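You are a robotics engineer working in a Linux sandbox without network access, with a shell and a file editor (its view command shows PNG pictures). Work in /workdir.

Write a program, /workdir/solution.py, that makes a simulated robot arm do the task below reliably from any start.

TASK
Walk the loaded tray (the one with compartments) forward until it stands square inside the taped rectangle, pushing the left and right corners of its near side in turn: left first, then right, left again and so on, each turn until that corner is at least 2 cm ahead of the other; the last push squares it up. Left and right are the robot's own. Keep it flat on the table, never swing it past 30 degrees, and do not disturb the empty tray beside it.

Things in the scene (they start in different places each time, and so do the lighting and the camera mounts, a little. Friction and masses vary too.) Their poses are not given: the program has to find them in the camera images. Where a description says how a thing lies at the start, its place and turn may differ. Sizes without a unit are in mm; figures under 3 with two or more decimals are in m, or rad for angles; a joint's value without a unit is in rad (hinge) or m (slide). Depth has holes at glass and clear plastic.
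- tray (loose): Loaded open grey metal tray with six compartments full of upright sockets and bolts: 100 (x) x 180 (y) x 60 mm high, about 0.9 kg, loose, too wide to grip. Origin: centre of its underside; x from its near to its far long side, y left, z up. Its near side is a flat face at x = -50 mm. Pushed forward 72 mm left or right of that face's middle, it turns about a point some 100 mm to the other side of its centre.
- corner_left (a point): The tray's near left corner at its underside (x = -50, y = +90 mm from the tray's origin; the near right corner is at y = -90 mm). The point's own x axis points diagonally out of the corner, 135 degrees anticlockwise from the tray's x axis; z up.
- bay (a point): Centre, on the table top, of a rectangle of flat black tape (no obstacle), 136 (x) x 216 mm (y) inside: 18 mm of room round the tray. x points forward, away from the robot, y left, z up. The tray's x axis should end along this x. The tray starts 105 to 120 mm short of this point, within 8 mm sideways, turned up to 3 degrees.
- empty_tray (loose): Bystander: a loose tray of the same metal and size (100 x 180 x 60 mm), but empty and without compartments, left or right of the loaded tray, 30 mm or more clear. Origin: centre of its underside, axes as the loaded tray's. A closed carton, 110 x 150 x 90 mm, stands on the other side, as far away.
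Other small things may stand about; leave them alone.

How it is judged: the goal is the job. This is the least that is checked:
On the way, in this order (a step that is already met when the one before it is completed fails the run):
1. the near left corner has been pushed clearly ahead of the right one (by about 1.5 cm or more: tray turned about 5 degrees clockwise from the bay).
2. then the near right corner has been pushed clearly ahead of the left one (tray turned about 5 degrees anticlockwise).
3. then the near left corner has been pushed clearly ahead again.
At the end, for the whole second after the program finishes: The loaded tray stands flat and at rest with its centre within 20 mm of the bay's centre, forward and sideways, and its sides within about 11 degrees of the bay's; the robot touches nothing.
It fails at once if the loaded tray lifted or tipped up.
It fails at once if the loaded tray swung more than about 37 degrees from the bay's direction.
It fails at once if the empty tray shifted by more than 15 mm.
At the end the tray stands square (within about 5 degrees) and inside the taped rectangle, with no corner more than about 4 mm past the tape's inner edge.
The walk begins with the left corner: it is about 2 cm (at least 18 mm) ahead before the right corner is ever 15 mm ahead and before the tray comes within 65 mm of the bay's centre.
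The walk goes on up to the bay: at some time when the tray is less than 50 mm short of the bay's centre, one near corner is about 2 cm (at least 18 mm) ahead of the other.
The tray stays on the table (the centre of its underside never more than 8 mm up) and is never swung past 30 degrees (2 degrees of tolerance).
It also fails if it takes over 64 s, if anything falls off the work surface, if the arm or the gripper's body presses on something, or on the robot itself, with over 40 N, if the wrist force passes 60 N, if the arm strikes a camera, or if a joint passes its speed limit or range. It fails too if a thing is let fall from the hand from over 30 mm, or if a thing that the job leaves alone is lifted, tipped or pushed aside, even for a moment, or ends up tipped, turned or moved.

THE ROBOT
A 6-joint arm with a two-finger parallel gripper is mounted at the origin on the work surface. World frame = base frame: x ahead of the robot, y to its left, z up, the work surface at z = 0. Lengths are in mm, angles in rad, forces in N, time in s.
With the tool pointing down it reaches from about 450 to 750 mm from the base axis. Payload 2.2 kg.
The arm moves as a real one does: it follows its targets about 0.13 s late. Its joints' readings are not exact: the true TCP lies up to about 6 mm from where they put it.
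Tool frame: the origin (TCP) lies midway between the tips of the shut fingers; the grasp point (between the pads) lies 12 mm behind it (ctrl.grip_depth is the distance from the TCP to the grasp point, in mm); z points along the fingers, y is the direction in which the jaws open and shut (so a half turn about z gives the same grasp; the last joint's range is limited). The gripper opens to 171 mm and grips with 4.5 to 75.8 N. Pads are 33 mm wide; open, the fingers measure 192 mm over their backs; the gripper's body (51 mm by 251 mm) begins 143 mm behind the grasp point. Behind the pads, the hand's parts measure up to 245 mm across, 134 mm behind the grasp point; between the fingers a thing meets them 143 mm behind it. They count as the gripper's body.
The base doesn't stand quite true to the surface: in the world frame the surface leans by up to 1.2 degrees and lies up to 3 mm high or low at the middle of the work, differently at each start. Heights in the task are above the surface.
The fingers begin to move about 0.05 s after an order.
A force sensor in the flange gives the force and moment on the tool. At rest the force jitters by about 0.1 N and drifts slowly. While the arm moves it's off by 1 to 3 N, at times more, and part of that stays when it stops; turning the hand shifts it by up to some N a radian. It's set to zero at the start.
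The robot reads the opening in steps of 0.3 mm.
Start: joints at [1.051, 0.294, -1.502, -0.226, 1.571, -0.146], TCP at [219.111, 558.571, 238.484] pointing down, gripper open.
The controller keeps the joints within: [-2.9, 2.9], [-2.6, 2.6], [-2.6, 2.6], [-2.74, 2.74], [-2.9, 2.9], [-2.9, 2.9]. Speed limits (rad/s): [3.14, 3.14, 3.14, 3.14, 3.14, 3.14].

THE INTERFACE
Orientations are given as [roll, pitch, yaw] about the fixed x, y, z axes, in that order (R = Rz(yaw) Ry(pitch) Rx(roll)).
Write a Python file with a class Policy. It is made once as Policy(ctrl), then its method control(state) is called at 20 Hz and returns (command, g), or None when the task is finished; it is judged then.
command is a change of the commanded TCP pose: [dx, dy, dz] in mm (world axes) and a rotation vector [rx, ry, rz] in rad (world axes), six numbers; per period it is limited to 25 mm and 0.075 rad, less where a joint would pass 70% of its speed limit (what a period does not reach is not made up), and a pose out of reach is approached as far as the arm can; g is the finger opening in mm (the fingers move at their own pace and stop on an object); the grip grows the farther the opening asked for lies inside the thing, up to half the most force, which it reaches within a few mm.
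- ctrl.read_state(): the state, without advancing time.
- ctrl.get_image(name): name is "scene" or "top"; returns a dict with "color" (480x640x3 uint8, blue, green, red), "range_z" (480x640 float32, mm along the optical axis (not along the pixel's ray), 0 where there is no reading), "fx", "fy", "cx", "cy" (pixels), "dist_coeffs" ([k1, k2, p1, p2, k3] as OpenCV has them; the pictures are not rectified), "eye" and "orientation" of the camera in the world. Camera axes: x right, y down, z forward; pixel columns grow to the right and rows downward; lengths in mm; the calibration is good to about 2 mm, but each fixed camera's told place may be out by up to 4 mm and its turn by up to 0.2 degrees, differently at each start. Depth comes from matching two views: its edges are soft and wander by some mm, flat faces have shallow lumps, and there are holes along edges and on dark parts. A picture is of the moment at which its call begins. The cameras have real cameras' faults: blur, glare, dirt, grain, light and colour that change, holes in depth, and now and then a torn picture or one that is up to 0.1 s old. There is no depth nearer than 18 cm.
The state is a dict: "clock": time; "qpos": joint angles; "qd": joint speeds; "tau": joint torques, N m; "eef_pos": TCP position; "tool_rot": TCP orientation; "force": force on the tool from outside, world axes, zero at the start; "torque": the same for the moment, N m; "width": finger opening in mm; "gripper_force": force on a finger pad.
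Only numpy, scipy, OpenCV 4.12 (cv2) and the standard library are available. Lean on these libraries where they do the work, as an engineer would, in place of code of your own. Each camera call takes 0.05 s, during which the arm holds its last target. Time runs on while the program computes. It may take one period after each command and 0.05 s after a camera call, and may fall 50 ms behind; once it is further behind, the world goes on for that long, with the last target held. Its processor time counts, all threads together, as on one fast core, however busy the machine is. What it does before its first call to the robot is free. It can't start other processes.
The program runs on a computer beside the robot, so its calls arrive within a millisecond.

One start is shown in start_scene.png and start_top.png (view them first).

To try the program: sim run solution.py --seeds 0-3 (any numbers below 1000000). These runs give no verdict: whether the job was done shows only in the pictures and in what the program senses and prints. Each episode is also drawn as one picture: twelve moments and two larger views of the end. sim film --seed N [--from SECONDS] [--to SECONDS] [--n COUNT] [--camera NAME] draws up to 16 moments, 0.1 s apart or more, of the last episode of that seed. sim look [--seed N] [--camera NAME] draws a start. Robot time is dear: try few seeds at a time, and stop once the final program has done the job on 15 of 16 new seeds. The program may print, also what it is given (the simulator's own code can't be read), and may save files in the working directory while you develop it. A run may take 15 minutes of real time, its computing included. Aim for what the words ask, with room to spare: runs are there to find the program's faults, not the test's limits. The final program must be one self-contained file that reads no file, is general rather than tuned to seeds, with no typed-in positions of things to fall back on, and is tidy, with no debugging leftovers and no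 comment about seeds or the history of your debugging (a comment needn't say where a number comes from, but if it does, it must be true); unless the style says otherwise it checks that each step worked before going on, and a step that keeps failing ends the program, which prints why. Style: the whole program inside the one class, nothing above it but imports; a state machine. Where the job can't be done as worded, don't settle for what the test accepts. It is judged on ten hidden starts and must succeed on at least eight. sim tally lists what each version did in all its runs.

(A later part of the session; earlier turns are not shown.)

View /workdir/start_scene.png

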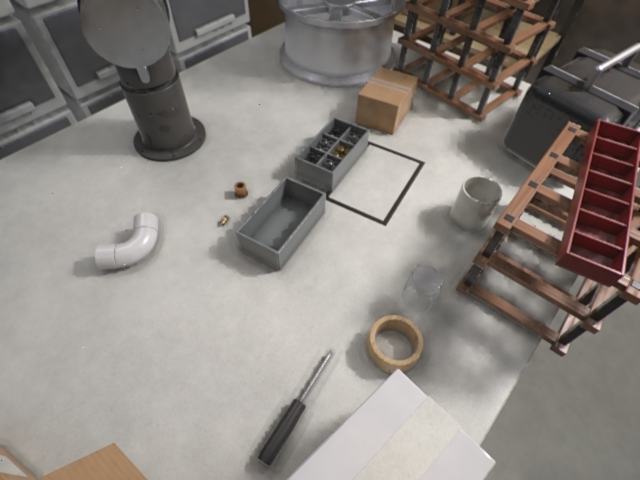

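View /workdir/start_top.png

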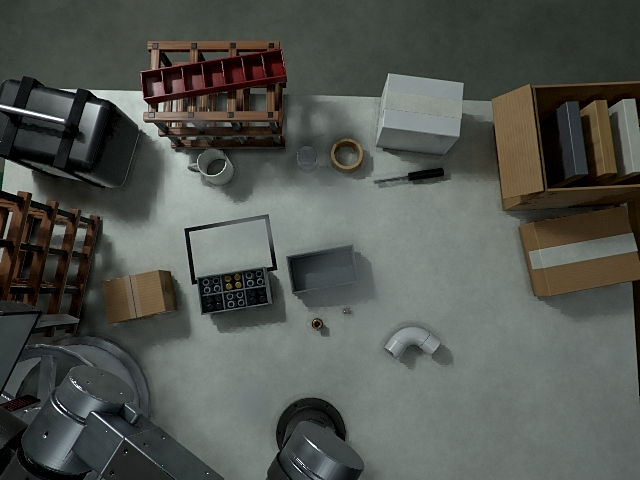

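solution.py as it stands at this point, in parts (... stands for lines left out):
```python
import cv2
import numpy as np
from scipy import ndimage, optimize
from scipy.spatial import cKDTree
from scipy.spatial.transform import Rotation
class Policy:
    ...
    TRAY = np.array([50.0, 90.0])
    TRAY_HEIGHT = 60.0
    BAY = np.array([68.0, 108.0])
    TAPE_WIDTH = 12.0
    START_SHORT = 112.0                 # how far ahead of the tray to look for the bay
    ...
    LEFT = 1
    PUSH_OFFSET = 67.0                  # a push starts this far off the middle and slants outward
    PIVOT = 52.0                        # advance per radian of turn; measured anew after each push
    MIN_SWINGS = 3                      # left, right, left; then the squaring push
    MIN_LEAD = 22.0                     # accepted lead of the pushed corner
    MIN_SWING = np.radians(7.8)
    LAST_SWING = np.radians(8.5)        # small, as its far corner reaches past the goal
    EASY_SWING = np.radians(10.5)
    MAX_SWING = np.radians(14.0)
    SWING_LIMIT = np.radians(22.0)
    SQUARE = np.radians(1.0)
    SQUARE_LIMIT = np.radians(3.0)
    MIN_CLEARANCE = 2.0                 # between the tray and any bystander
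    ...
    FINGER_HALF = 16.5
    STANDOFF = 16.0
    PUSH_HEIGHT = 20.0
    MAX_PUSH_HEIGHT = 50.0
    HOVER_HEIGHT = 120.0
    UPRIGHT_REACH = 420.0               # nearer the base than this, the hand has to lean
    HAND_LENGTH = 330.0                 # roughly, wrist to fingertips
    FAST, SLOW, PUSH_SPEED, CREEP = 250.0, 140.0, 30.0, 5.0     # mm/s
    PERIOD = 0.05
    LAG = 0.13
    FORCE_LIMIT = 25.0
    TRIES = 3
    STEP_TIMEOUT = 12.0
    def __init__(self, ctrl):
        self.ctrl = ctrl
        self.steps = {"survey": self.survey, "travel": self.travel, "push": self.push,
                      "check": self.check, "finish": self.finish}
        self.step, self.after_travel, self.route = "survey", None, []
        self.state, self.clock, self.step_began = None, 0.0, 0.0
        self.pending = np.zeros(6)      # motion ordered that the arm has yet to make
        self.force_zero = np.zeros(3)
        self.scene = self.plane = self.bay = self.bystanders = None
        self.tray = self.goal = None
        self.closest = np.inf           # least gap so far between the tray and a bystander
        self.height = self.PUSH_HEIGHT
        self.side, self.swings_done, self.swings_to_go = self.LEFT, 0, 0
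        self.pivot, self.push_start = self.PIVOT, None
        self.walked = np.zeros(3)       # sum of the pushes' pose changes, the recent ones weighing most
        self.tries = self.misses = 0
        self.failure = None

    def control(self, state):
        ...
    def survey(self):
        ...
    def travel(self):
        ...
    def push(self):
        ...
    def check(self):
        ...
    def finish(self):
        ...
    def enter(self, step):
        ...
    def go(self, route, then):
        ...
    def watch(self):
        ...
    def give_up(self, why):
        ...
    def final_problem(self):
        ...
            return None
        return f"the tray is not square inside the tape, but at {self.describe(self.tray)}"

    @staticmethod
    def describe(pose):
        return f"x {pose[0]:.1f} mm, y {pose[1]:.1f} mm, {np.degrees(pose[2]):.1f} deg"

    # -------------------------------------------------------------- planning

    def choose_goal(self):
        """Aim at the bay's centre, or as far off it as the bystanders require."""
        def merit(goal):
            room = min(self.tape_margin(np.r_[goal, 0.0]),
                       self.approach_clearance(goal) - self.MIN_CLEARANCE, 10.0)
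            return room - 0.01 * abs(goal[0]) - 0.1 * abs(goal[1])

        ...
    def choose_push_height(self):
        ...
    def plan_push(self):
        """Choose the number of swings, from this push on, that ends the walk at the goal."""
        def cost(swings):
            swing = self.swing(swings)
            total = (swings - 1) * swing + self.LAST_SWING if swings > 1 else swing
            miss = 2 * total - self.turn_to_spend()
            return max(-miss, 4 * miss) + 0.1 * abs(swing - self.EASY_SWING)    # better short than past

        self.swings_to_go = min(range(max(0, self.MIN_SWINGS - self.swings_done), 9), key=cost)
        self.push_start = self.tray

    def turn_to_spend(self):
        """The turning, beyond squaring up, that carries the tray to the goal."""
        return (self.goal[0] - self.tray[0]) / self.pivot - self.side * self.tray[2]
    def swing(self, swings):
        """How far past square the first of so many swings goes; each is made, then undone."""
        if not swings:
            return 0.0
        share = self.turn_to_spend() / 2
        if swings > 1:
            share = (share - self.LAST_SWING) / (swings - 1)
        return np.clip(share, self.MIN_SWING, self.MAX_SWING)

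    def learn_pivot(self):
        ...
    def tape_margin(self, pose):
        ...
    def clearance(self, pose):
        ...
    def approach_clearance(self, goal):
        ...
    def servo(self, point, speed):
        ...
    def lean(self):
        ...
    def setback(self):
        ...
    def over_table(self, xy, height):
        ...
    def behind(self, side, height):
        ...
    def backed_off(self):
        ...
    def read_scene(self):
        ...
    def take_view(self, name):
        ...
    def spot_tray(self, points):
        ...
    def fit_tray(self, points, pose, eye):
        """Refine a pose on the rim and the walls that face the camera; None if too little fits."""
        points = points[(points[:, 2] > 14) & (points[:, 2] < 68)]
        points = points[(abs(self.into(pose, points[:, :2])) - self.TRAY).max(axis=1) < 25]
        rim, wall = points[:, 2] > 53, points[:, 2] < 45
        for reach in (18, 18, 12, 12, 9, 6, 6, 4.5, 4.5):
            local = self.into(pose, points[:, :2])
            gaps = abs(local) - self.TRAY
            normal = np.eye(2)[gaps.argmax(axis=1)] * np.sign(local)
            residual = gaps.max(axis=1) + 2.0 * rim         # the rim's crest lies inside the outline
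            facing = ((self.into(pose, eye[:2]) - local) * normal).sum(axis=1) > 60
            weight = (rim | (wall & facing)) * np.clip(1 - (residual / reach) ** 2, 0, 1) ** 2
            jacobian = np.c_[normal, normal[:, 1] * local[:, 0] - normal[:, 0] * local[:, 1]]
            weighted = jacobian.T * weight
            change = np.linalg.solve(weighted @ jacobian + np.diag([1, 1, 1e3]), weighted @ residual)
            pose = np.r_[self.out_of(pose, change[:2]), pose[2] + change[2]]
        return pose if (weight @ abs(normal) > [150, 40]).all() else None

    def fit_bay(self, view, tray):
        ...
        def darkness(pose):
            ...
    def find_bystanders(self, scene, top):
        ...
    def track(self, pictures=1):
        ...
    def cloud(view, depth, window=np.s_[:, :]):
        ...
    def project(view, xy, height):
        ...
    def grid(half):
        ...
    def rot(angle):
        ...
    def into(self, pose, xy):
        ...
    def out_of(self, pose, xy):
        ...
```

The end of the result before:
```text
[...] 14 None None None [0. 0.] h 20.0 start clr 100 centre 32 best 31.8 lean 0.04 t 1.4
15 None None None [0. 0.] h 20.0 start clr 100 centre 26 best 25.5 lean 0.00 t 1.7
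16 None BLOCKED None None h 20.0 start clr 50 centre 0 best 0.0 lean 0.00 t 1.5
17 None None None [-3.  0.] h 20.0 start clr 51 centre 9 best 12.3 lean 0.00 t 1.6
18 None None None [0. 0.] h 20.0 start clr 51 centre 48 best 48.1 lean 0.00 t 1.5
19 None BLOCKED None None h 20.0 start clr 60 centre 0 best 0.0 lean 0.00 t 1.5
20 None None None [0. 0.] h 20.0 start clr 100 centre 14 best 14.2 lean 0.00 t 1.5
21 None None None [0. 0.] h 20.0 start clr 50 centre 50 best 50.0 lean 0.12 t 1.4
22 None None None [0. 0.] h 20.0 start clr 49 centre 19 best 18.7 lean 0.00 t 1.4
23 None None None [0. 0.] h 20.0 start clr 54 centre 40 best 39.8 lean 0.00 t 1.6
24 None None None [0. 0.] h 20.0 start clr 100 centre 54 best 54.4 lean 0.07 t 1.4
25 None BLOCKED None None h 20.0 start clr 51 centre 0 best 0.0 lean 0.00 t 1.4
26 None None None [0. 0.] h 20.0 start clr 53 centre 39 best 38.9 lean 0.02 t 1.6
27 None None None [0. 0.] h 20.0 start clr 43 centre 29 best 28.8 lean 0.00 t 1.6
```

```bash
cd /workdir; for s in 8 12 16; do sim run solution.py --seeds $s; done
```

```text
seed 8: ran (17.32 s, 0.67 s of it while the program computed)
  peaks (forces smoothed over 0.04 s; joint_speed as a share of its limit): {'wrist_N': 4.56, 'joint_speed': 0.33}
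  printed:
    Tray at x -105.9 mm, y -1.4 mm, -0.6 deg; goal [-9. -8.] mm.
    Pushed left: lead 35 mm, tray at x -93.8 mm, y -3.2 mm, -11.2 deg.
    NOT DONE: lost sight of the tray.
seed 8 drawn, picture: /workdir/pics/film_34_8.png
1 run
seed 12: ran (38.55 s, 0.6 s of it while the program computed)
  peaks (forces smoothed over 0.04 s; joint_speed as a share of its limit): {'wrist_N': 4.11, 'joint_speed': 0.31}
  printed:
    Tray at x -114.7 mm, y -3.9 mm, -1.8 deg; goal [0. 0.] mm.
    Pushed left: lead 36 mm, tray at x -106.5 mm, y -2.6 mm, -11.4 deg.
    Pushed right: lead 29 mm, tray at x -86.5 mm, y -4.7 mm, 9.4 deg.
    Pushed left: lead 36 mm, tray at x -68.7 mm, y -1.3 mm, -11.6 deg.
    Pushed right: lead 36 mm, tray at x -45.9 mm, y -2.3 mm, 11.7 deg.
    Pushed left: lead 34 mm, tray at x -25.0 mm, y -0.1 mm, -11.0 deg.
    Pushed right: lead 25 mm, tray at x -6.8 mm, y -1.8 mm, 7.8 deg.
    Pushed left: lead -0 mm, tray at x -1.0 mm, y 0.1 mm, 0.0 deg.
    Done: tray at x -0.9 mm, y -0.3 mm, -0.2 deg, 17 mm inside the tape, never nearer than 83 mm to another thing.
seed 12 drawn, picture: /workdir/pics/film_35_12.png
1 run
seed 16: ran (4.93 s, 1.98 s of it while the program computed)
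  peaks (forces smoothed over 0.04 s; joint_speed as a share of its limit): {'wrist_N': 0.1, 'joint_speed': 0.0}
  printed:
    NOT DONE: another thing stands in the bay; the tray cannot be walked in without pushing it.
seed 16 drawn, picture: /workdir/pics/film_36_16.png
1 run
```

View /workdir/pics/film_34_8.png

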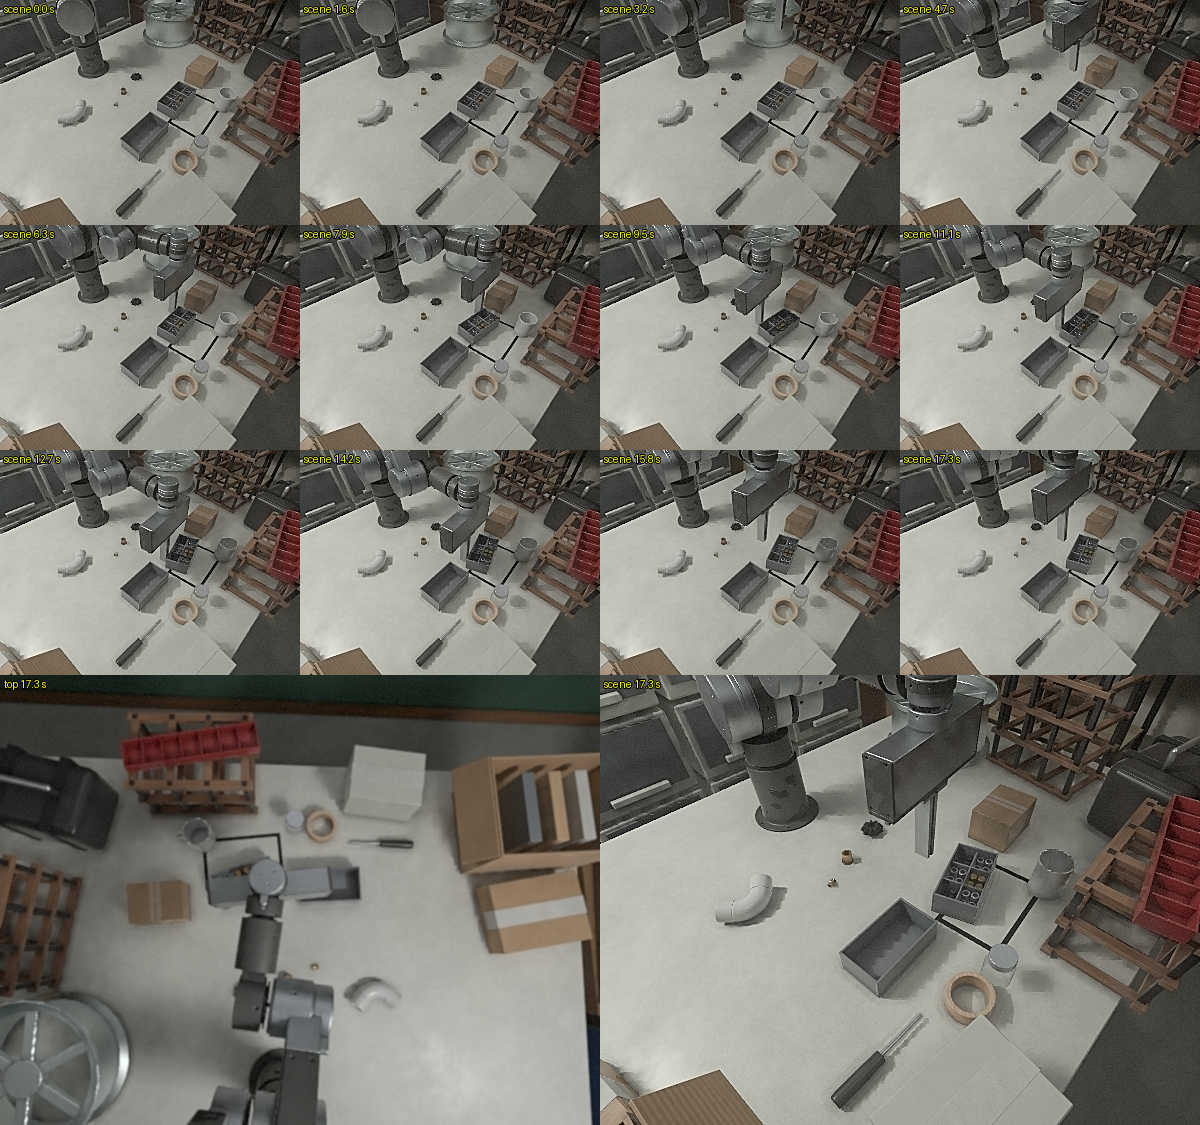

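```bash
cd /workdir; cat >> dbg_tail.py <<'E'
    fits=[]
    def fit_tray(s,points,pose,eye):
        r=Base.fit_tray(s,points,pose,eye);s.fits.append((points[points[:,2]>10].astype('f'),pose,eye,r,s.step));return r
    def finish(s):
        Base.finish(s);pickle.dump(s.fits[1:],open('data/fits_%d.pkl'%s.bay[0],'wb'))
E
cat solution.py dbg_tail.py > dbg.py; sim run dbg.py --seeds 8
cat > f.py <<'E'
import pickle,glob,numpy as np,cv2,os
src=open('solution.py').read().replace("        return pose if (weight @","        self.sup=weight@abs(normal);self.dbg=(local,weight,points)\n        return pose if (weight @");exec(src)
np.set_printoptions(precision=1,suppress=True)
P=Policy(None);F=pickle.load(open(max(glob.glob('data/fits*'),key=os.path.getmtime),'rb'));T=[]
for k,(p,g,e,r,st) in enumerate(F):
    r=P.fit_tray(p,g,e)
    if k%2==0: print(k,st,g*[1,1,57.3],P.sup,P.into(g,e[:2]),r is None)
    if k in(5,30,len(F)-5,len(F)-1):
        o=np.zeros((500,720,3),'u1');l,w,q=P.dbg;c=cv2.applyColorMap(np.clip((q[:,2]-14)*5,0,255).astype('u1'),cv2.COLORMAP_TURBO)[:,0]
        for a,ww,cc in zip(l,w,c): cv2.circle(o,(int(360-3*a[1]),int(250-3*a[0])),3 if ww>.2 else 1,cc.tolist(),-1)
        cv2.rectangle(o,(90,100),(630,400),(255,255,255));T.append(o)
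cv2.imwrite('o.png',np.vstack([np.hstack(T[:2]),np.hstack(T[2:])]))
E
python3 f.py
```

View /workdir/o.png

```text
seed 8: ran (17.44 s, 0.69 s of it while the program computed)
  peaks (forces smoothed over 0.04 s; joint_speed as a share of its limit): {'wrist_N': 4.57, 'joint_speed': 0.33}
  printed:
    Tray at x -105.9 mm, y -1.4 mm, -0.6 deg; goal [-9. -8.] mm.
    Pushed left: lead 35 mm, tray at x -93.9 mm, y -3.3 mm, -11.2 deg.
    NOT DONE: lost sight of the tray.
    data/log_638.pkl [6.38973979e+02 1.32612653e+02 1.24245271e-01] 20.0
seed 8 drawn, picture: /workdir/pics/film_37_8.png
1 run
0 push [-105.9   -1.4   -0.6] [519.6 488.1] [ 268.9 -534.6] False
2 push [-106.1   -1.    -0.5] [541.8 493.2] [ 268.6 -535.2] False
4 push [-105.8   -1.2   -0.5] [520.9 496.1] [ 268.1 -535.2] False
6 push [-106.    -1.1   -0.7] [507.4 481.4] [ 270.1 -534.4] False
8 push [-104.4   -0.9   -2.1] [554.9 464.4] [ 281.7 -527.7] False
10 push [-100.8   -1.6   -5. ] [613.1 473.2] [ 304.3 -512.4] False
12 push [-98.3  -2.3  -7.2] [613.4 476.2] [ 321.5 -499.9] False
14 push [-96.6  -2.5  -9.1] [609.3 459.4] [ 335.4 -489.5] False
16 push [-95.5  -2.6 -10.1] [640.6 442.2] [ 342.8 -483.6] False
18 push [-94.6  -2.8 -10.6] [670.6 460.1] [ 346.1 -480.6] False
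20 push [-94.4  -2.7 -10.5] [679.  427.7] [ 345.8 -480.8] False
22 check [-93.9  -3.1 -11.2] [697.9 472. ] [ 350.8 -476.5] False
24 push [-93.9  -3.3 -11.2] [695.6 435.5] [ 350.7 -476.3] False
26 push [-93.7  -3.4 -12. ] [652.1 456.7] [ 357.1 -471.3] False
28 push [-93.4  -2.7 -11.3] [612.4 432.2] [ 351.3 -476.2] False
30 push [-92.9  -2.9 -11.2] [630.5 449.1] [ 350.1 -476.7] False
32 push [-91.1  -4.4  -7.9] [590.5 449. ] [ 320.  -494.9] False
34 push [-89.4  -5.5  -4.9] [555.7 446.5] [ 291.9 -510. ] False
36 push [-86.6  -5.5  -2.6] [511.2 516.7] [ 268.4 -521.4] False
38 push [-83.9  -6.3  -0.1] [451.8 483.3] [ 242.7 -531.8] False
40 push [-81.1  -6.1   2.8] [390.7 503.3] [ 212.  -543.8] False
42 push [-78.4  -6.4   5.8] [344.7 522.2] [ 180.9 -553.5] False
44 push [-75.4  -6.2   8.8] [295.2 561.6] [ 148.6 -561.9] False
46 push [-73.4  -5.9  10.2] [246.2 559.4] [ 133.5 -565.1] False
48 push [-72.5  -5.8  12.1] [227.6 550.2] [ 113.6 -569.2] False
50 push [-72.   -5.9  11.4] [214.9 525.4] [ 119.7 -567.7] False
52 push [-71.2  -5.8  12.2] [ 95.9 551.1] [ 111.3 -569.1] True
54 push [-71.2  -5.8  12.2] [112.5 578.8] [ 111.3 -569.1] True
56 push [-71.2  -5.8  12.2] [ 99.9 569.7] [ 111.3 -569.1] True
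58 push [-71.2  -5.8  12.2] [119.8 567.6] [ 111.3 -569.1] True
60 push [-71.2  -5.8  12.2] [103.8 541.9] [ 111.3 -569.1] True
62 push [-71.2  -5.8  12.2] [112.1 548.7] [ 111.3 -569.1] True
```

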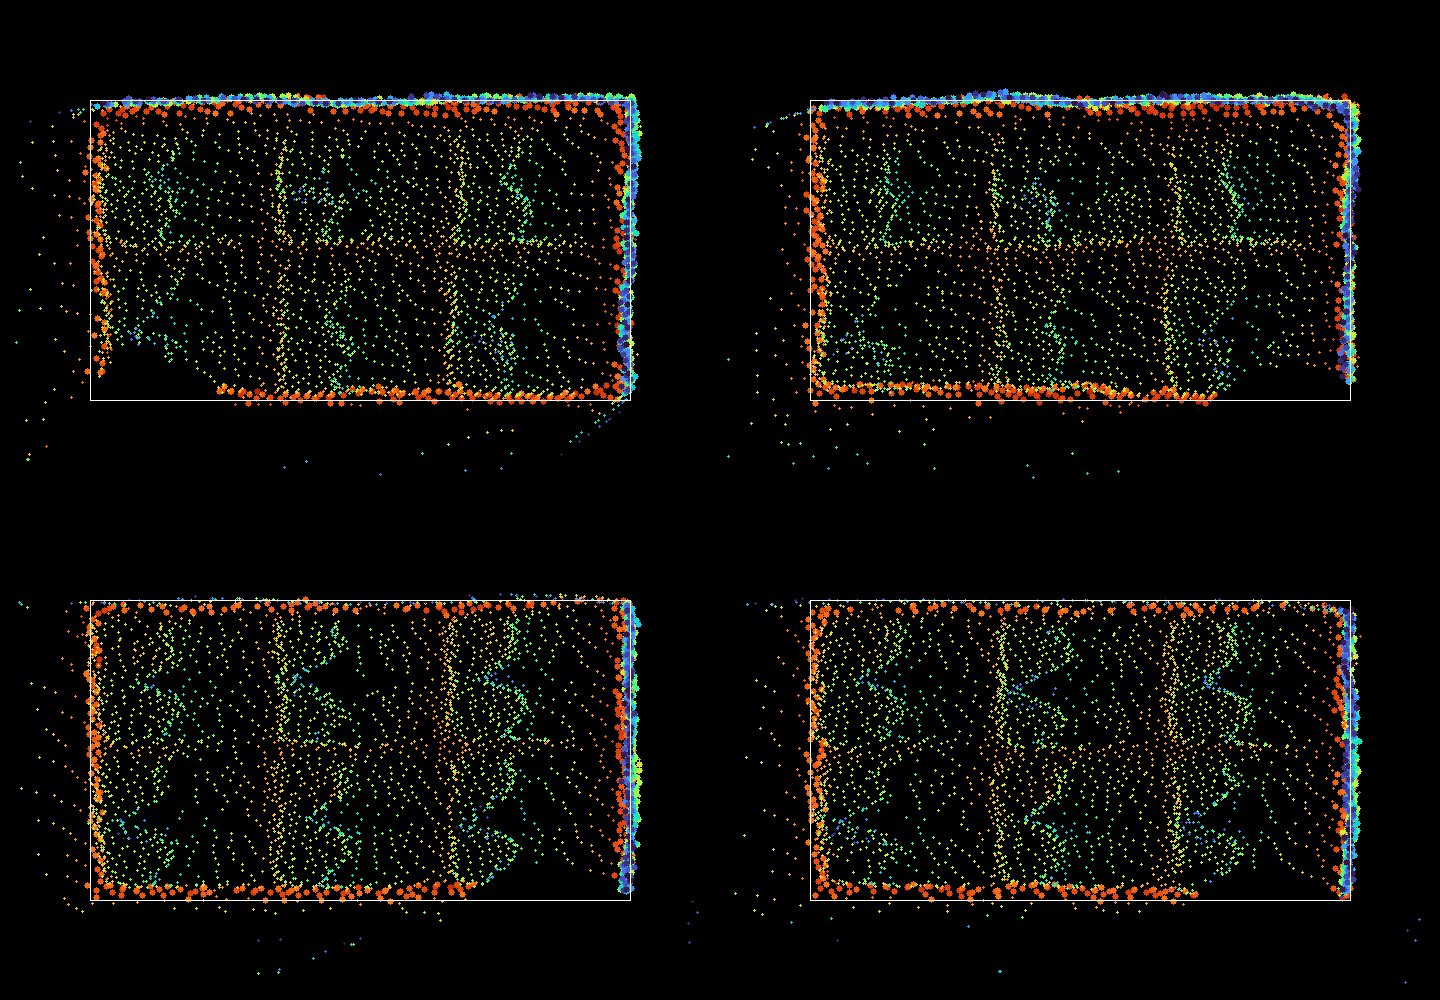

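```bash
cd /workdir; python3 - <<'E'
s=open('solution.py').read()
s=s.replace("points[:, 2] > 53","points[:, 2] > 51").replace("sum(axis=1) > 60","sum(axis=1) > 30")
s=s.replace("return pose if (weight @ abs(normal) > [150, 40]).all() else None","return pose if (weight @ abs(normal)).min() > 25 and weight.sum() > 180 else None")
open('solution.py','w').write(s)
E
cat solution.py dbg_tail.py > dbg.py; sim run dbg.py --seeds 8;  sim run dbg.py --seeds 1; sed -i 's/k%2==0/k%5==0/; s/(5,30,len(F)-5,len(F)-1)/(5,50,110,len(F)-1)/' f.py; python3 f.py
```

View /workdir/o.png

```text
seed 8: ran (30.02 s, 0.68 s of it while the program computed)
  peaks (forces smoothed over 0.04 s; joint_speed as a share of its limit): {'wrist_N': 4.56, 'joint_speed': 0.33}
  printed:
    Tray at x -105.8 mm, y -1.5 mm, -0.6 deg; goal [-9. -8.] mm.
    Pushed left: lead 35 mm, tray at x -94.1 mm, y -3.2 mm, -11.2 deg.
    Pushed right: lead 43 mm, tray at x -71.2 mm, y -5.7 mm, 13.8 deg.
    Pushed left: lead 27 mm, tray at x -48.6 mm, y -4.5 mm, -8.7 deg.
    Pushed right: lead 43 mm, tray at x -27.1 mm, y -6.5 mm, 13.9 deg.
    Pushed left: lead -1 mm, tray at x -15.5 mm, y -4.5 mm, 0.2 deg.
    Done: tray at x -15.3 mm, y -4.2 mm, -0.0 deg, 3 mm inside the tape, never nearer than 14 mm to another thing.
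    data/log_638.pkl [6.38979263e+02 1.32626965e+02 1.24084214e-01] 20.0
seed 8 drawn, picture: /workdir/pics/film_38_8.png
1 run
seed 1: ran (40.63 s, 0.72 s of it while the program computed)
  peaks (forces smoothed over 0.04 s; joint_speed as a share of its limit): {'wrist_N': 4.5, 'joint_speed': 0.33}
  printed:
    Tray at x -115.0 mm, y -2.0 mm, 0.0 deg; goal [-5.  0.] mm.
    Pushed left: lead 34 mm, tray at x -105.5 mm, y -1.5 mm, -10.8 deg.
    Pushed right: lead 34 mm, tray at x -84.4 mm, y -2.8 mm, 10.8 deg.
    Pushed left: lead 32 mm, tray at x -68.0 mm, y 0.1 mm, -10.2 deg.
    Pushed right: lead 34 mm, tray at x -48.0 mm, y -0.9 mm, 10.9 deg.
    Pushed left: lead 35 mm, tray at x -29.9 mm, y 1.9 mm, -11.1 deg.
    Pushed right: lead 26 mm, tray at x -12.0 mm, y -0.2 mm, 8.5 deg.
    Pushed left: lead 2 mm, tray at x -5.4 mm, y 1.5 mm, -0.7 deg.
    Done: tray at x -5.1 mm, y 1.3 mm, -0.7 deg, 12 mm inside the tape, never nearer than 14 mm to another thing.
    data/log_640.pkl [6.40504731e+02 2.04472471e+02 1.92249963e-01] 20.0
seed 1 drawn, picture: /workdir/pics/film_39_1.png
1 run
0 push [-115.   -2.    0.] [390.9 512.5] [ 195.9 -628.4] False
5 push [-115.4   -2.2   -0.3] [361.9 526.1] [ 199.3 -627.3] False
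10 push [-112.9   -1.8   -2.3] [421.3 509.5] [ 219.  -620.3] False
15 push [-107.9   -1.5   -7.8] [489.3 473.2] [ 272.5 -597.4] False
20 push [-106.3   -1.1  -10.1] [503.6 481.1] [ 294.9 -586.6] False
25 push [-105.5   -1.5  -10.8] [536. 500.] [ 300.5 -583.1] False
30 push [-105.8   -1.5  -11.2] [486.9 468.7] [ 305.  -580.8] False
35 push [-103.    -2.    -7.5] [436.4 466.7] [ 264.  -599.2] False
40 push [-96.9  -2.8  -0.5] [314.3 505.7] [ 183.2 -626. ] False
45 push [-89.1  -2.6   6.1] [162.4 544. ] [ 102.7 -642.2] False
50 push [-84.9  -2.1   8.5] [ 74.6 542.1] [  70.8 -645.9] False
55 push [-84.1  -2.6  10.3] [103.5 601.2] [  49.9 -647.2] False
60 push [-84.6  -2.   11.2] [ 84.  553.6] [  40.3 -648.6] False
65 push [-81.8  -1.    5.1] [247.8 553.1] [ 106.6 -641.2] False
70 push [-76.6   0.4  -1.4] [359.3 576.2] [ 172.9 -626.8] False
75 push [-71.    1.2  -7.8] [421.3 517.7] [ 235.8 -605.3] False
80 push [-68.7   0.2  -9.6] [454.9 528.2] [ 252.5 -596.9] False
85 push [-67.9   0.4 -10.4] [480.1 516. ] [ 260.8 -593.3] False
90 push [-68.   -0.   -9.7] [469.8 482.9] [ 253.2 -596.2] False
95 push [-63.8  -1.   -5.1] [397.1 519.3] [ 199.6 -614.2] False
100 push [-57.8  -1.6   1.8] [242.  530.5] [ 118.5 -632.9] False
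105 push [-49.9  -1.1   8.1] [ 79.2 545.9] [  40.3 -641.5] False
110 push [-48.3  -1.4  10.8] [ 80.1 541.6] [   8.8 -642.1] False
115 push [-48.2  -0.6  10.8] [103.6 587.2] [   8.4 -642.9] False
120 push [-48.   -1.2  10.9] [ 93.3 568.9] [   7.2 -642.2] False
125 push [-44.5   0.5   6.7] [103.7 550.5] [  51.2 -641.2] False
130 push [-40.4   2.1  -0.4] [293.3 535.4] [ 125.6 -631.6] False
135 push [-34.    2.   -7.7] [382.3 566.2] [ 198.3 -611.4] False
140 push [-30.7   1.3 -10.5] [429.8 543.2] [ 224.8 -600.8] False
145 push [-29.9   1.9 -11.1] [474.3 541.4] [ 230.9 -599. ] False
150 push [-30.4   1.6 -10.6] [434.  487.6] [ 226.1 -600.6] False
155 push [-27.2   0.7  -7.7] [377.1 487.5] [ 192.2 -610.7] False
160 push [-21.6  -0.7  -0.3] [213.1 541.9] [ 105.8 -629.1] False
165 push [-14.6  -0.3   7.1] [ 84.2 541.9] [  17.2 -637. ] False
170 push [-12.5  -0.3   7.9] [ 99.9 568.4] [   5.6 -636.9] False
175 push [-11.8  -0.2   7.7] [114.8 551.4] [   7.3 -636.9] False
180 push [-12.3  -0.3   7.9] [101.7 599.5] [   5.5 -636.9] False
185 push [-9.3  0.9  4.7] [ 79.8 547.3] [  38.1 -636.6] False
190 push [-6.9  1.4  1.2] [127.7 536.1] [  74.6 -633.4] False
195 check [-6.   1.3 -0.2] [232.9 560.5] [  89.4 -631.4] False
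200 finish [-5.4  1.5 -0.7] [215.5 558.7] [  94.5 -630.7] False
```

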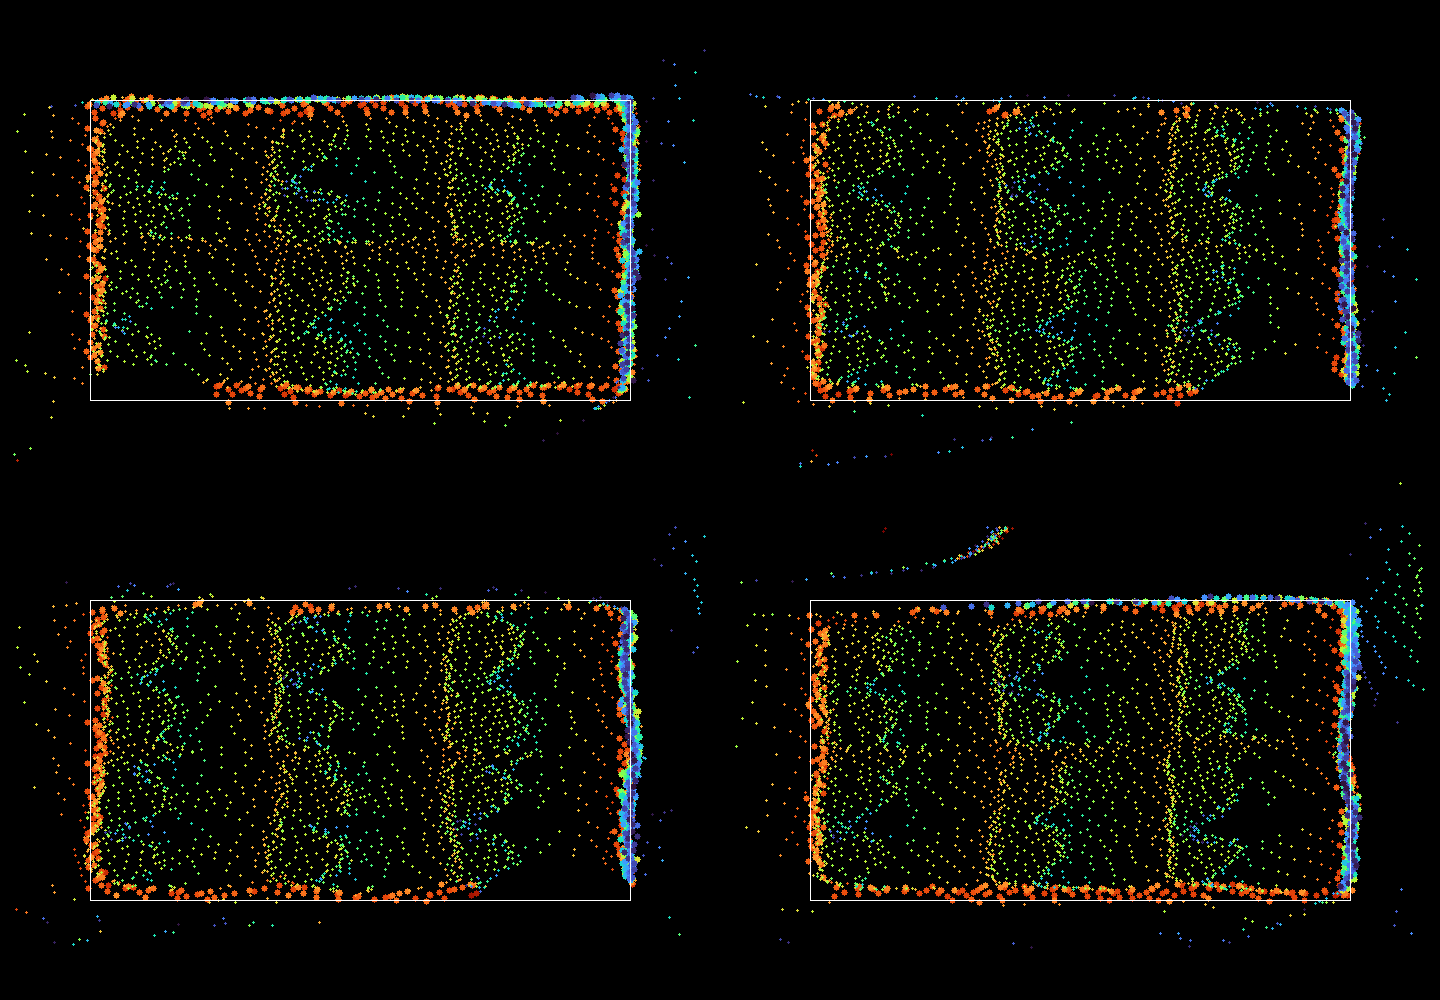

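```bash
cd /workdir; python3 - <<'E'
s=open('solution.py').read()
def r(a,b):
    global s
    assert s.count(a)==1,a
    s=s.replace(a,b)
r(s[s.index("        def cost(swings)"):s.index("        self.swings_to_go = min(")],'''        def cost(swings):
            swing = self.swing(swings)
            last = self.LAST_SWING if swings > 1 else swing
            miss = self.pivot * (2 * ((swings - 1) * swing + last) - self.turn_to_spend())
            overreach = max(0.0, self.TRAY[1] - self.pivot) * max(0.0, last - self.LAST_SWING)
            return abs(miss) + overreach + 5.0 * abs(swing - self.EASY_SWING)

''')
r("""        self.walked = np.zeros(3)       # sum of the pushes' pose changes, the recent ones weighing most
""","""        self.walked = 0.3 * np.array([self.PIVOT, 0.0, 1.0])     # fading sum of the pushes' pose changes
""")
r("so many swings goes; each is made, then undone","so many swings goes; the next push undoes it")
r("    # -------------------------------------------------------------- planning\n","    # -------------------------------------------------------------- planning\n    # The choose_ methods return what went wrong, if anything.\n")
open('solution.py','w').write(s)
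E
sed -n 1,300p solution.py; sim run solution.py --seeds 100-103
```

```text
import cv2
import numpy as np
from scipy import ndimage, optimize
from scipy.spatial import cKDTree
from scipy.spatial.transform import Rotation


class Policy:
    """Walks the loaded tray into the taped bay with the shut fingers.

    survey -> travel -> (push -> travel -> check -> travel)* -> finish

    Both cameras find the tray, the bay and the bystanders. The scene camera,
    which the hand does not block, then follows the tray through every push.
    A pose is (x, y, angle) in mm and rad. The tray's pose and the goal are in
    the bay's frame. A cloud's third column is the height above the table.
    """

    # The things; TRAY and BAY are half sizes (x, y).
    TRAY = np.array([50.0, 90.0])
    TRAY_HEIGHT = 60.0
    BAY = np.array([68.0, 108.0])
    TAPE_WIDTH = 12.0
    START_SHORT = 112.0                 # how far ahead of the tray to look for the bay

    # The walk.
    LEFT = 1
    PUSH_OFFSET = 67.0                  # a push starts this far off the middle and slants outward
    PIVOT = 52.0                        # advance per radian of turn; measured anew after each push
    MIN_SWINGS = 3                      # left, right, left; then the squaring push
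    MIN_LEAD = 22.0                     # accepted lead of the pushed corner
    MIN_SWING = np.radians(7.8)
    LAST_SWING = np.radians(8.5)        # small, as its far corner reaches past the goal
    EASY_SWING = np.radians(10.5)
    MAX_SWING = np.radians(14.0)
    SWING_LIMIT = np.radians(22.0)
    SQUARE = np.radians(1.0)
    SQUARE_LIMIT = np.radians(3.0)
    MIN_CLEARANCE = 2.0                 # between the tray and any bystander

    # The hand.
    FINGER_HALF = 16.5
    STANDOFF = 16.0
    PUSH_HEIGHT = 20.0
    MAX_PUSH_HEIGHT = 50.0
    HOVER_HEIGHT = 120.0
    UPRIGHT_REACH = 420.0               # nearer the base than this, the hand has to lean
    HAND_LENGTH = 330.0                 # roughly, wrist to fingertips
    FAST, SLOW, PUSH_SPEED, CREEP = 250.0, 140.0, 30.0, 5.0     # mm/s
    PERIOD = 0.05
    LAG = 0.13
    FORCE_LIMIT = 25.0
    TRIES = 3
    STEP_TIMEOUT = 12.0

    def __init__(self, ctrl):
        self.ctrl = ctrl
        self.steps = {"survey": self.survey, "travel": self.travel, "push": self.push,
                      "check": self.check, "finish": self.finish}
        self.step, self.after_travel, self.route = "survey", None, []
        self.state, self.clock, self.step_began = None, 0.0, 0.0
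        self.pending = np.zeros(6)      # motion ordered that the arm has yet to make
        self.force_zero = np.zeros(3)
        self.scene = self.plane = self.bay = self.bystanders = None
        self.tray = self.goal = None
        self.closest = np.inf           # least gap so far between the tray and a bystander
        self.height = self.PUSH_HEIGHT
        self.side, self.swings_done, self.swings_to_go = self.LEFT, 0, 0
        self.pivot, self.push_start = self.PIVOT, None
        self.walked = 0.3 * np.array([self.PIVOT, 0.0, 1.0])     # fading sum of the pushes' pose changes
        self.tries = self.misses = 0
        self.failure = None

    def control(self, state):
        self.pending *= np.exp((self.clock - state["clock"]) / self.LAG)
        self.state, self.clock = state, state["clock"]
        if self.step in ("travel", "push"):
            self.watch()
        command = self.steps[self.step]()
        if self.step == "done":
            return None
        command = np.zeros(6) if command is None else command
        self.pending += command
        return command, 0.0

    # ---------------------------------------------------------------- states
    # Each returns this period's motion, or None to hold still.

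    def survey(self):
        """Find everything, plan the walk and set off for the left corner."""
        problem = self.read_scene() or self.choose_goal() or self.choose_push_height()
        if problem:
            self.tries += 1
            if self.tries >= self.TRIES:
                self.failure = problem
                self.enter("finish")
            return
        self.tries = 0
        self.plan_push()
        print(f"Tray at {self.describe(self.tray)}; goal {self.goal.round(1)} mm.")
        hand = self.state["eef_pos"]
        above = self.behind(self.side, self.HOVER_HEIGHT)
        cruise = hand[2] + 40.0
        self.go([(np.r_[hand[:2], cruise], self.SLOW),
                 (np.r_[above[:2], cruise], self.FAST),
                 (above, self.FAST),
                 (self.behind(self.side, self.height), self.SLOW)], "push")

    def travel(self):
        """Follow the route, settling at its last point."""
        point, speed = self.route[0]
        tolerance = 5.0 if len(self.route) > 1 else 2.0
        if np.linalg.norm(point - self.state["eef_pos"]) < tolerance:
            self.route.pop(0)
            if not self.route:
                self.force_zero = np.array(self.state["force"])
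                self.enter(self.after_travel)
        return self.servo(point, speed)

    def push(self):
        """Push one corner until the tray is seen at this push's angle."""
        if not self.track():
            if self.misses > 10:
                self.give_up("lost sight of the tray")
            return None
        if abs(self.tray[2]) > self.SWING_LIMIT:
            return self.give_up("the tray is swinging too far")
        self.closest = min(self.closest, self.clearance(self.tray))
        if self.closest <= 0:
            return self.give_up("the tray has reached a thing that must be left alone")
        turn_to_go = self.side * self.tray[2] + self.swing(self.swings_to_go)
        if turn_to_go < np.radians(0.2):
            return self.go([(self.backed_off(), self.SLOW)], "check")

        # The fingers follow the corner's arc, slanted to steer the tray sideways.
        steer = np.clip((self.goal[1] - self.tray[1]) / 30.0, -0.2, 0.2)
        lever = self.pivot + self.PUSH_OFFSET
        slant = (self.side * self.TRAY[0] + steer * self.pivot) / lever
        heading = self.rot(self.bay[2] + self.tray[2]) @ [1.0, slant]
        speed = np.clip(1.8 * lever * turn_to_go, self.CREEP, self.PUSH_SPEED)
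        command = self.servo(self.over_table(self.state["eef_pos"][:2], self.height), self.SLOW)
        command[:2] = heading * speed * 2 * self.PERIOD     # the picture takes a period too
        return command

    def check(self):
        """With the fingers off the tray, judge the push; repeat it or go on."""
        if not self.track(pictures=3):
            if self.misses >= self.TRIES:
                self.give_up("lost sight of the tray")
            return
        name = "left" if self.side == self.LEFT else "right"
        lead = -self.side * 2 * self.TRAY[1] * np.sin(self.tray[2])
        print(f"Pushed {name}: lead {lead:.0f} mm, tray at {self.describe(self.tray)}.")
        worked = lead >= self.MIN_LEAD if self.swings_to_go else self.side * self.tray[2] < self.SQUARE
        if not worked:
            self.tries += 1
            if self.tries >= self.TRIES:
                self.give_up(f"the {name} corner does not come forward")
            else:
                self.go([(self.behind(self.side, self.height), self.SLOW)], "push")
        elif self.swings_to_go:
            self.learn_pivot()
            self.side, self.swings_done, self.tries = -self.side, self.swings_done + 1, 0
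            self.plan_push()
            self.go([(self.behind(self.side, self.height), self.SLOW)], "push")
        else:
            self.go([(self.behind(self.side, self.HOVER_HEIGHT), self.SLOW)], "finish")

    def finish(self):
        """Take a last look and say how it ended."""
        problem = self.failure or self.final_problem()
        if problem:
            print(f"NOT DONE: {problem}.")
        else:
            print(f"Done: tray at {self.describe(self.tray)}, "
                  f"{self.tape_margin(self.tray):.0f} mm inside the tape, "
                  f"never nearer than {self.closest:.0f} mm to another thing.")
        self.enter("done")

    # ------------------------------------------------- transitions and checks

    def enter(self, step):
        self.step, self.step_began = step, self.clock

    def go(self, route, then):
        self.route, self.after_travel = route, then
        self.enter("travel")

    def watch(self):
        force = np.linalg.norm(self.state["force"] - self.force_zero)
        if self.clock - self.step_began > self.STEP_TIMEOUT:
            self.give_up(f"the {self.step} step did not reach its end")
        elif force > self.FORCE_LIMIT and not self.failure:
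            self.give_up(f"the hand met {force:.0f} N in the {self.step} step")

    def give_up(self, why):
        """Withdraw the hand and end; end at once if withdrawing fails too."""
        if self.failure:
            self.enter("finish")
            return
        self.failure = why
        clear = self.backed_off() if self.step == "push" else self.state["eef_pos"]
        self.go([(clear, self.SLOW), (clear + [0, 0, self.HOVER_HEIGHT], self.SLOW)], "finish")

    def final_problem(self):
        if not any(self.track(pictures=3) for _ in range(self.TRIES)):
            return "the tray's last pose could not be seen"
        if abs(self.tray[2]) < self.SQUARE_LIMIT and self.tape_margin(self.tray) >= 0:
            return None
        return f"the tray is not square inside the tape, but at {self.describe(self.tray)}"

    @staticmethod
    def describe(pose):
        return f"x {pose[0]:.1f} mm, y {pose[1]:.1f} mm, {np.degrees(pose[2]):.1f} deg"

    # -------------------------------------------------------------- planning
    # The choose_ methods return what went wrong, if anything.

    def choose_goal(self):
        """Aim at the bay's centre, or as far off it as the bystanders require."""
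        def merit(goal):
            room = min(self.tape_margin(np.r_[goal, 0.0]),
                       self.approach_clearance(goal) - self.MIN_CLEARANCE, 10.0)
            return room - 0.01 * abs(goal[0]) - 0.1 * abs(goal[1])

        options = [np.array([x, y]) for x in np.arange(-17.0, 1.0) for y in np.arange(-14.0, 15.0, 2.0)]
        free = [goal for goal in options if self.approach_clearance(goal) >= self.MIN_CLEARANCE]
        if not free:
            return "another thing stands in the bay; the tray cannot be walked in without pushing it"
        self.goal = max(free, key=merit)
        return None

    def choose_push_height(self):
        """Keep the fingertips above anything behind the tray, before and after the first swing."""
        swung = np.array([self.tray[0] + self.PIVOT * (self.tray[2] + self.EASY_SWING),
                          self.tray[1], -self.EASY_SWING])
        depth = self.setback() + self.FINGER_HALF + 8.0
        self.height = self.PUSH_HEIGHT
        for pose in (self.tray, swung):
            x, y = self.into(pose, self.bystanders[:, :2]).T
            in_way = (x < -self.TRAY[0]) & (x > -depth) & (abs(y) < self.TRAY[1])
            self.height = max(self.height, self.bystanders[in_way, 2].max(initial=0.0) + 12.0)
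        return "no room for the fingers behind the tray" if self.height > self.MAX_PUSH_HEIGHT else None

    def plan_push(self):
        """Choose the number of swings, from this push on, that ends the walk at the goal."""
        def cost(swings):
            swing = self.swing(swings)
            last = self.LAST_SWING if swings > 1 else swing
            miss = self.pivot * (2 * ((swings - 1) * swing + last) - self.turn_to_spend())
            overreach = max(0.0, self.TRAY[1] - self.pivot) * max(0.0, last - self.LAST_SWING)
            return abs(miss) + overreach + 5.0 * abs(swing - self.EASY_SWING)

        self.swings_to_go = min(range(max(0, self.MIN_SWINGS - self.swings_done), 9), key=cost)
        self.push_start = self.tray

    def turn_to_spend(self):
        """The turning, beyond squaring up, that carries the tray to the goal."""
        return (self.goal[0] - self.tray[0]) / self.pivot - self.side * self.tray[2]

    def swing(self, swings):
        """How far past square the first of so many swings goes; the next push undoes it."""
        if not swings:
            return 0.0
        share = self.turn_to_spend() / 2
        if swings > 1:
            share = (share - self.LAST_SWING) / (swings - 1)
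        return np.clip(share, self.MIN_SWING, self.MAX_SWING)

    def learn_pivot(self):
        self.walked = 0.6 * self.walked + abs(self.tray - self.push_start)
        self.pivot = np.clip(self.walked[0] / self.walked[2], 35.0, 150.0)

    def tape_margin(self, pose):
        corners = self.out_of(pose, self.TRAY * [[1, 1], [1, -1], [-1, 1], [-1, -1]])
        return (self.BAY - abs(corners)).min()

    def clearance(self, pose):
        outside = np.maximum(abs(self.into(pose, self.bystanders[:, :2])) - self.TRAY, 0.0)
        return np.hypot(*outside.T).min(initial=100.0)

    def approach_clearance(self, goal):
        """The least clearance at the goal and in the swings that lead up to it."""
        # Each swing as (turning still to come after it, its angle).
        swings = [(0.0, 0.0), (self.LAST_SWING, self.LAST_SWING),
                  (2 * self.LAST_SWING + self.EASY_SWING, self.EASY_SWING)]
        poses = [np.array([goal[0] - self.PIVOT * to_come, goal[1], side * angle])
                 for to_come, angle in swings for side in (-1, 1)]
        return min(self.clearance(pose) for pose in poses)

    # ---------------------------------------------------------------- motion

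    def servo(self, point, speed):
        """One period's move towards a point, tool down and facing along the bay."""
        wanted = Rotation.from_euler("xyz", [np.pi, self.lean(), self.bay[2]])
        turn = (wanted * Rotation.from_euler("xyz", self.state["tool_rot"]).inv()).as_rotvec()
        move = 0.35 * (np.r_[point - self.state["eef_pos"], turn] - self.pending)
        ramp = min(1.0, 0.2 + (self.clock - self.step_began) / 0.3)
        for part, limit in ((move[:3], speed), (move[3:], 0.6)):
            part /= max(1.0, np.linalg.norm(part) / (ramp * limit * self.PERIOD))
seed 100: ran (38.26 s, 0.56 s of it while the program computed)
  peaks (forces smoothed over 0.04 s; joint_speed as a share of its limit): {'wrist_N': 4.48, 'joint_speed': 0.36}
  printed:
    Tray at x -104.6 mm, y 1.0 mm, 2.6 deg; goal [0. 0.] mm.
    Pushed left: lead 29 mm, tray at x -93.0 mm, y 1.2 mm, -9.3 deg.
    Pushed right: lead 29 mm, tray at x -76.1 mm, y -0.3 mm, 9.3 deg.
    Pushed left: lead 30 mm, tray at x -58.6 mm, y 1.0 mm, -9.7 deg.
    Pushed right: lead 30 mm, tray at x -41.0 mm, y -0.6 mm, 9.6 deg.
    Pushed left: lead 30 mm, tray at x -23.3 mm, y 1.1 mm, -9.6 deg.
    Pushed right: lead 26 mm, tray at x -7.3 mm, y -0.0 mm, 8.4 deg.
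    Pushed left: lead 2 mm, tray at x 0.1 mm, y 1.2 mm, -0.5 deg.
    Done: tray at x 0.0 mm, y 1.2 mm, -0.5 deg, 16 mm inside the tape, never nearer than 94 mm to another thing.
seed 101: ran (38.72 s, 0.57 s of it while the program computed)
  peaks (forces smoothed over 0.04 s; joint_speed as a share of its limit): {'wrist_N': 4.1, 'joint_speed': 0.31}
  printed:
    Tray at x -112.5 mm, y 7.6 mm, 0.3 deg; goal [0. 0.] mm.
    Pushed left: lead 35 mm, tray at x -100.8 mm, y 6.1 mm, -11.1 deg.
    Pushed right: lead 30 mm, tray at x -83.4 mm, y 3.1 mm, 9.6 deg.
    Pushed left: lead 35 mm, tray at x -63.9 mm, y 3.4 mm, -11.3 deg.
    Pushed right: lead 31 mm, tray at x -44.1 mm, y 0.3 mm, 10.0 deg.
    Pushed left: lead 36 mm, tray at x -25.5 mm, y 1.5 mm, -11.4 deg.
    Pushed right: lead 28 mm, tray at x -6.9 mm, y -1.7 mm, 8.8 deg.
    Pushed left: lead 0 mm, tray at x -0.1 mm, y 0.1 mm, -0.1 deg.
    Done: tray at x -0.0 mm, y 0.1 mm, -0.3 deg, 17 mm inside the tape, never nearer than 44 mm to another thing.
seed 102: ran (39.33 s, 0.63 s of it while the program computed)
  peaks (forces smoothed over 0.04 s; joint_speed as a share of its limit): {'wrist_N': 4.52, 'joint_speed': 0.35}
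  printed:
    Tray at x -109.3 mm, y -0.6 mm, 0.8 deg; goal [0. 0.] mm.
    Pushed left: lead 33 mm, tray at x -99.3 mm, y -0.2 mm, -10.5 deg.
    Pushed right: lead 32 mm, tray at x -79.6 mm, y -0.8 mm, 10.3 deg.
    Pushed left: lead 30 mm, tray at x -62.4 mm, y 0.8 mm, -9.6 deg.
    Pushed right: lead 33 mm, tray at x -42.8 mm, y -0.3 mm, 10.5 deg.
    Pushed left: lead 33 mm, tray at x -24.5 mm, y 1.5 mm, -10.4 deg.
    Pushed right: lead 25 mm, tray at x -6.5 mm, y -0.9 mm, 8.1 deg.
    Pushed left: lead 1 mm, tray at x 0.3 mm, y 0.6 mm, -0.2 deg.
    Done: tray at x 0.5 mm, y 0.6 mm, -0.3 deg, 17 mm inside the tape, never nearer than 47 mm to another thing.
seed 103: ran (4.51 s, 1.56 s of it while the program computed)
  peaks (forces smoothed over 0.04 s; joint_speed as a share of its limit): {'wrist_N': 0.12, 'joint_speed': 0.0}
  printed:
    NOT DONE: another thing stands in the bay; the tray cannot be walked in without pushing it.
seed 100 drawn, picture: /workdir/pics/film_43_100.png
seed 101 drawn, picture: /workdir/pics/film_43_101.png
seed 102 drawn, picture: /workdir/pics/film_43_102.png
seed 103 drawn, picture: /workdir/pics/film_43_103.png
4 run
```

View /workdir/pics/film_43_103.png

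```bash
cd /workdir; sim run solution.py --seeds 104-109 > r1.log; grep -v Pushed r1.log; grep -o 'seed [0-9]*:\|lead -\?[0-9]*' r1.log | tr '\n' ' ' | sed 's/lead //g'
```

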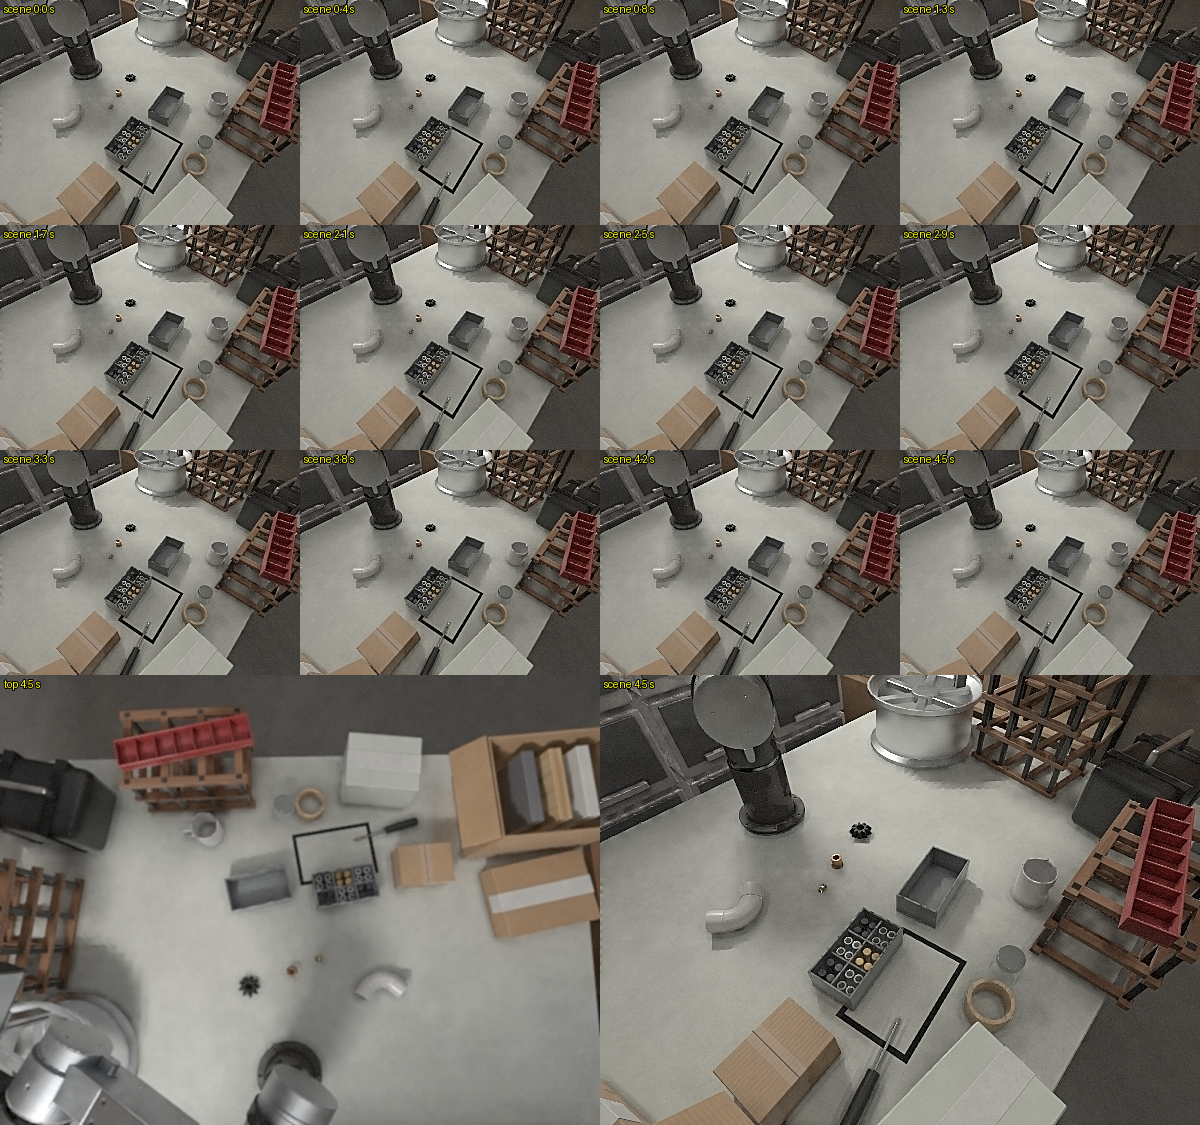

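```text
seed 104: ran (4.79 s, 1.84 s of it while the program computed)
  peaks (forces smoothed over 0.04 s; joint_speed as a share of its limit): {'wrist_N': 0.1, 'joint_speed': 0.0}
  printed:
    NOT DONE: another thing stands in the bay; the tray cannot be walked in without pushing it.
seed 105: ran (37.92 s, 0.52 s of it while the program computed)
  peaks (forces smoothed over 0.04 s; joint_speed as a share of its limit): {'wrist_N': 4.25, 'joint_speed': 0.33}
  printed:
    Tray at x -112.0 mm, y -4.0 mm, 0.0 deg; goal [0. 0.] mm.
    Done: tray at x -0.6 mm, y 0.7 mm, -0.6 deg, 17 mm inside the tape, never nearer than 47 mm to another thing.
seed 106: ran (4.83 s, 1.88 s of it while the program computed)
  peaks (forces smoothed over 0.04 s; joint_speed as a share of its limit): {'wrist_N': 0.11, 'joint_speed': 0.0}
  printed:
    NOT DONE: another thing stands in the bay; the tray cannot be walked in without pushing it.
seed 107: ran (39.0 s, 0.55 s of it while the program computed)
  peaks (forces smoothed over 0.04 s; joint_speed as a share of its limit): {'wrist_N': 4.54, 'joint_speed': 0.36}
  printed:
    Tray at x -112.6 mm, y -6.5 mm, 3.0 deg; goal [0. 0.] mm.
    Done: tray at x 0.0 mm, y 0.7 mm, -0.7 deg, 17 mm inside the tape, never nearer than 18 mm to another thing.
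seed 108: ran (39.37 s, 0.72 s of it while the program computed)
  peaks (forces smoothed over 0.04 s; joint_speed as a share of its limit): {'wrist_N': 4.55, 'joint_speed': 0.36}
  printed:
    Tray at x -114.8 mm, y -3.0 mm, -1.4 deg; goal [-11.   0.] mm.
    Done: tray at x -10.9 mm, y 1.1 mm, -0.2 deg, 7 mm inside the tape, never nearer than 8 mm to another thing.
seed 109: ran (39.9 s, 0.6 s of it while the program computed)
  peaks (forces smoothed over 0.04 s; joint_speed as a share of its limit): {'wrist_N': 4.09, 'joint_speed': 0.32}
  printed:
    Tray at x -111.0 mm, y -4.0 mm, 0.0 deg; goal [0. 0.] mm.
    Done: tray at x -0.7 mm, y 0.1 mm, 0.7 deg, 16 mm inside the tape, never nearer than 75 mm to another thing.
seed 104 drawn, picture: /workdir/pics/film_49_104.png
seed 105 drawn, picture: /workdir/pics/film_49_105.png
seed 106 drawn, picture: /workdir/pics/film_49_106.png
seed 107 drawn, picture: /workdir/pics/film_49_107.png
seed 108 drawn, picture: /workdir/pics/film_49_108.png
seed 109 drawn, picture: /workdir/pics/film_49_109.png
6 run
seed 104: seed 105: 34 35 31 32 29 26 2 seed 106: seed 107: 33 33 30 31 29 28 2 seed 108: 32 31 29 32 31 28 1 seed 109: 33 32 32 31 33 28 -1
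```

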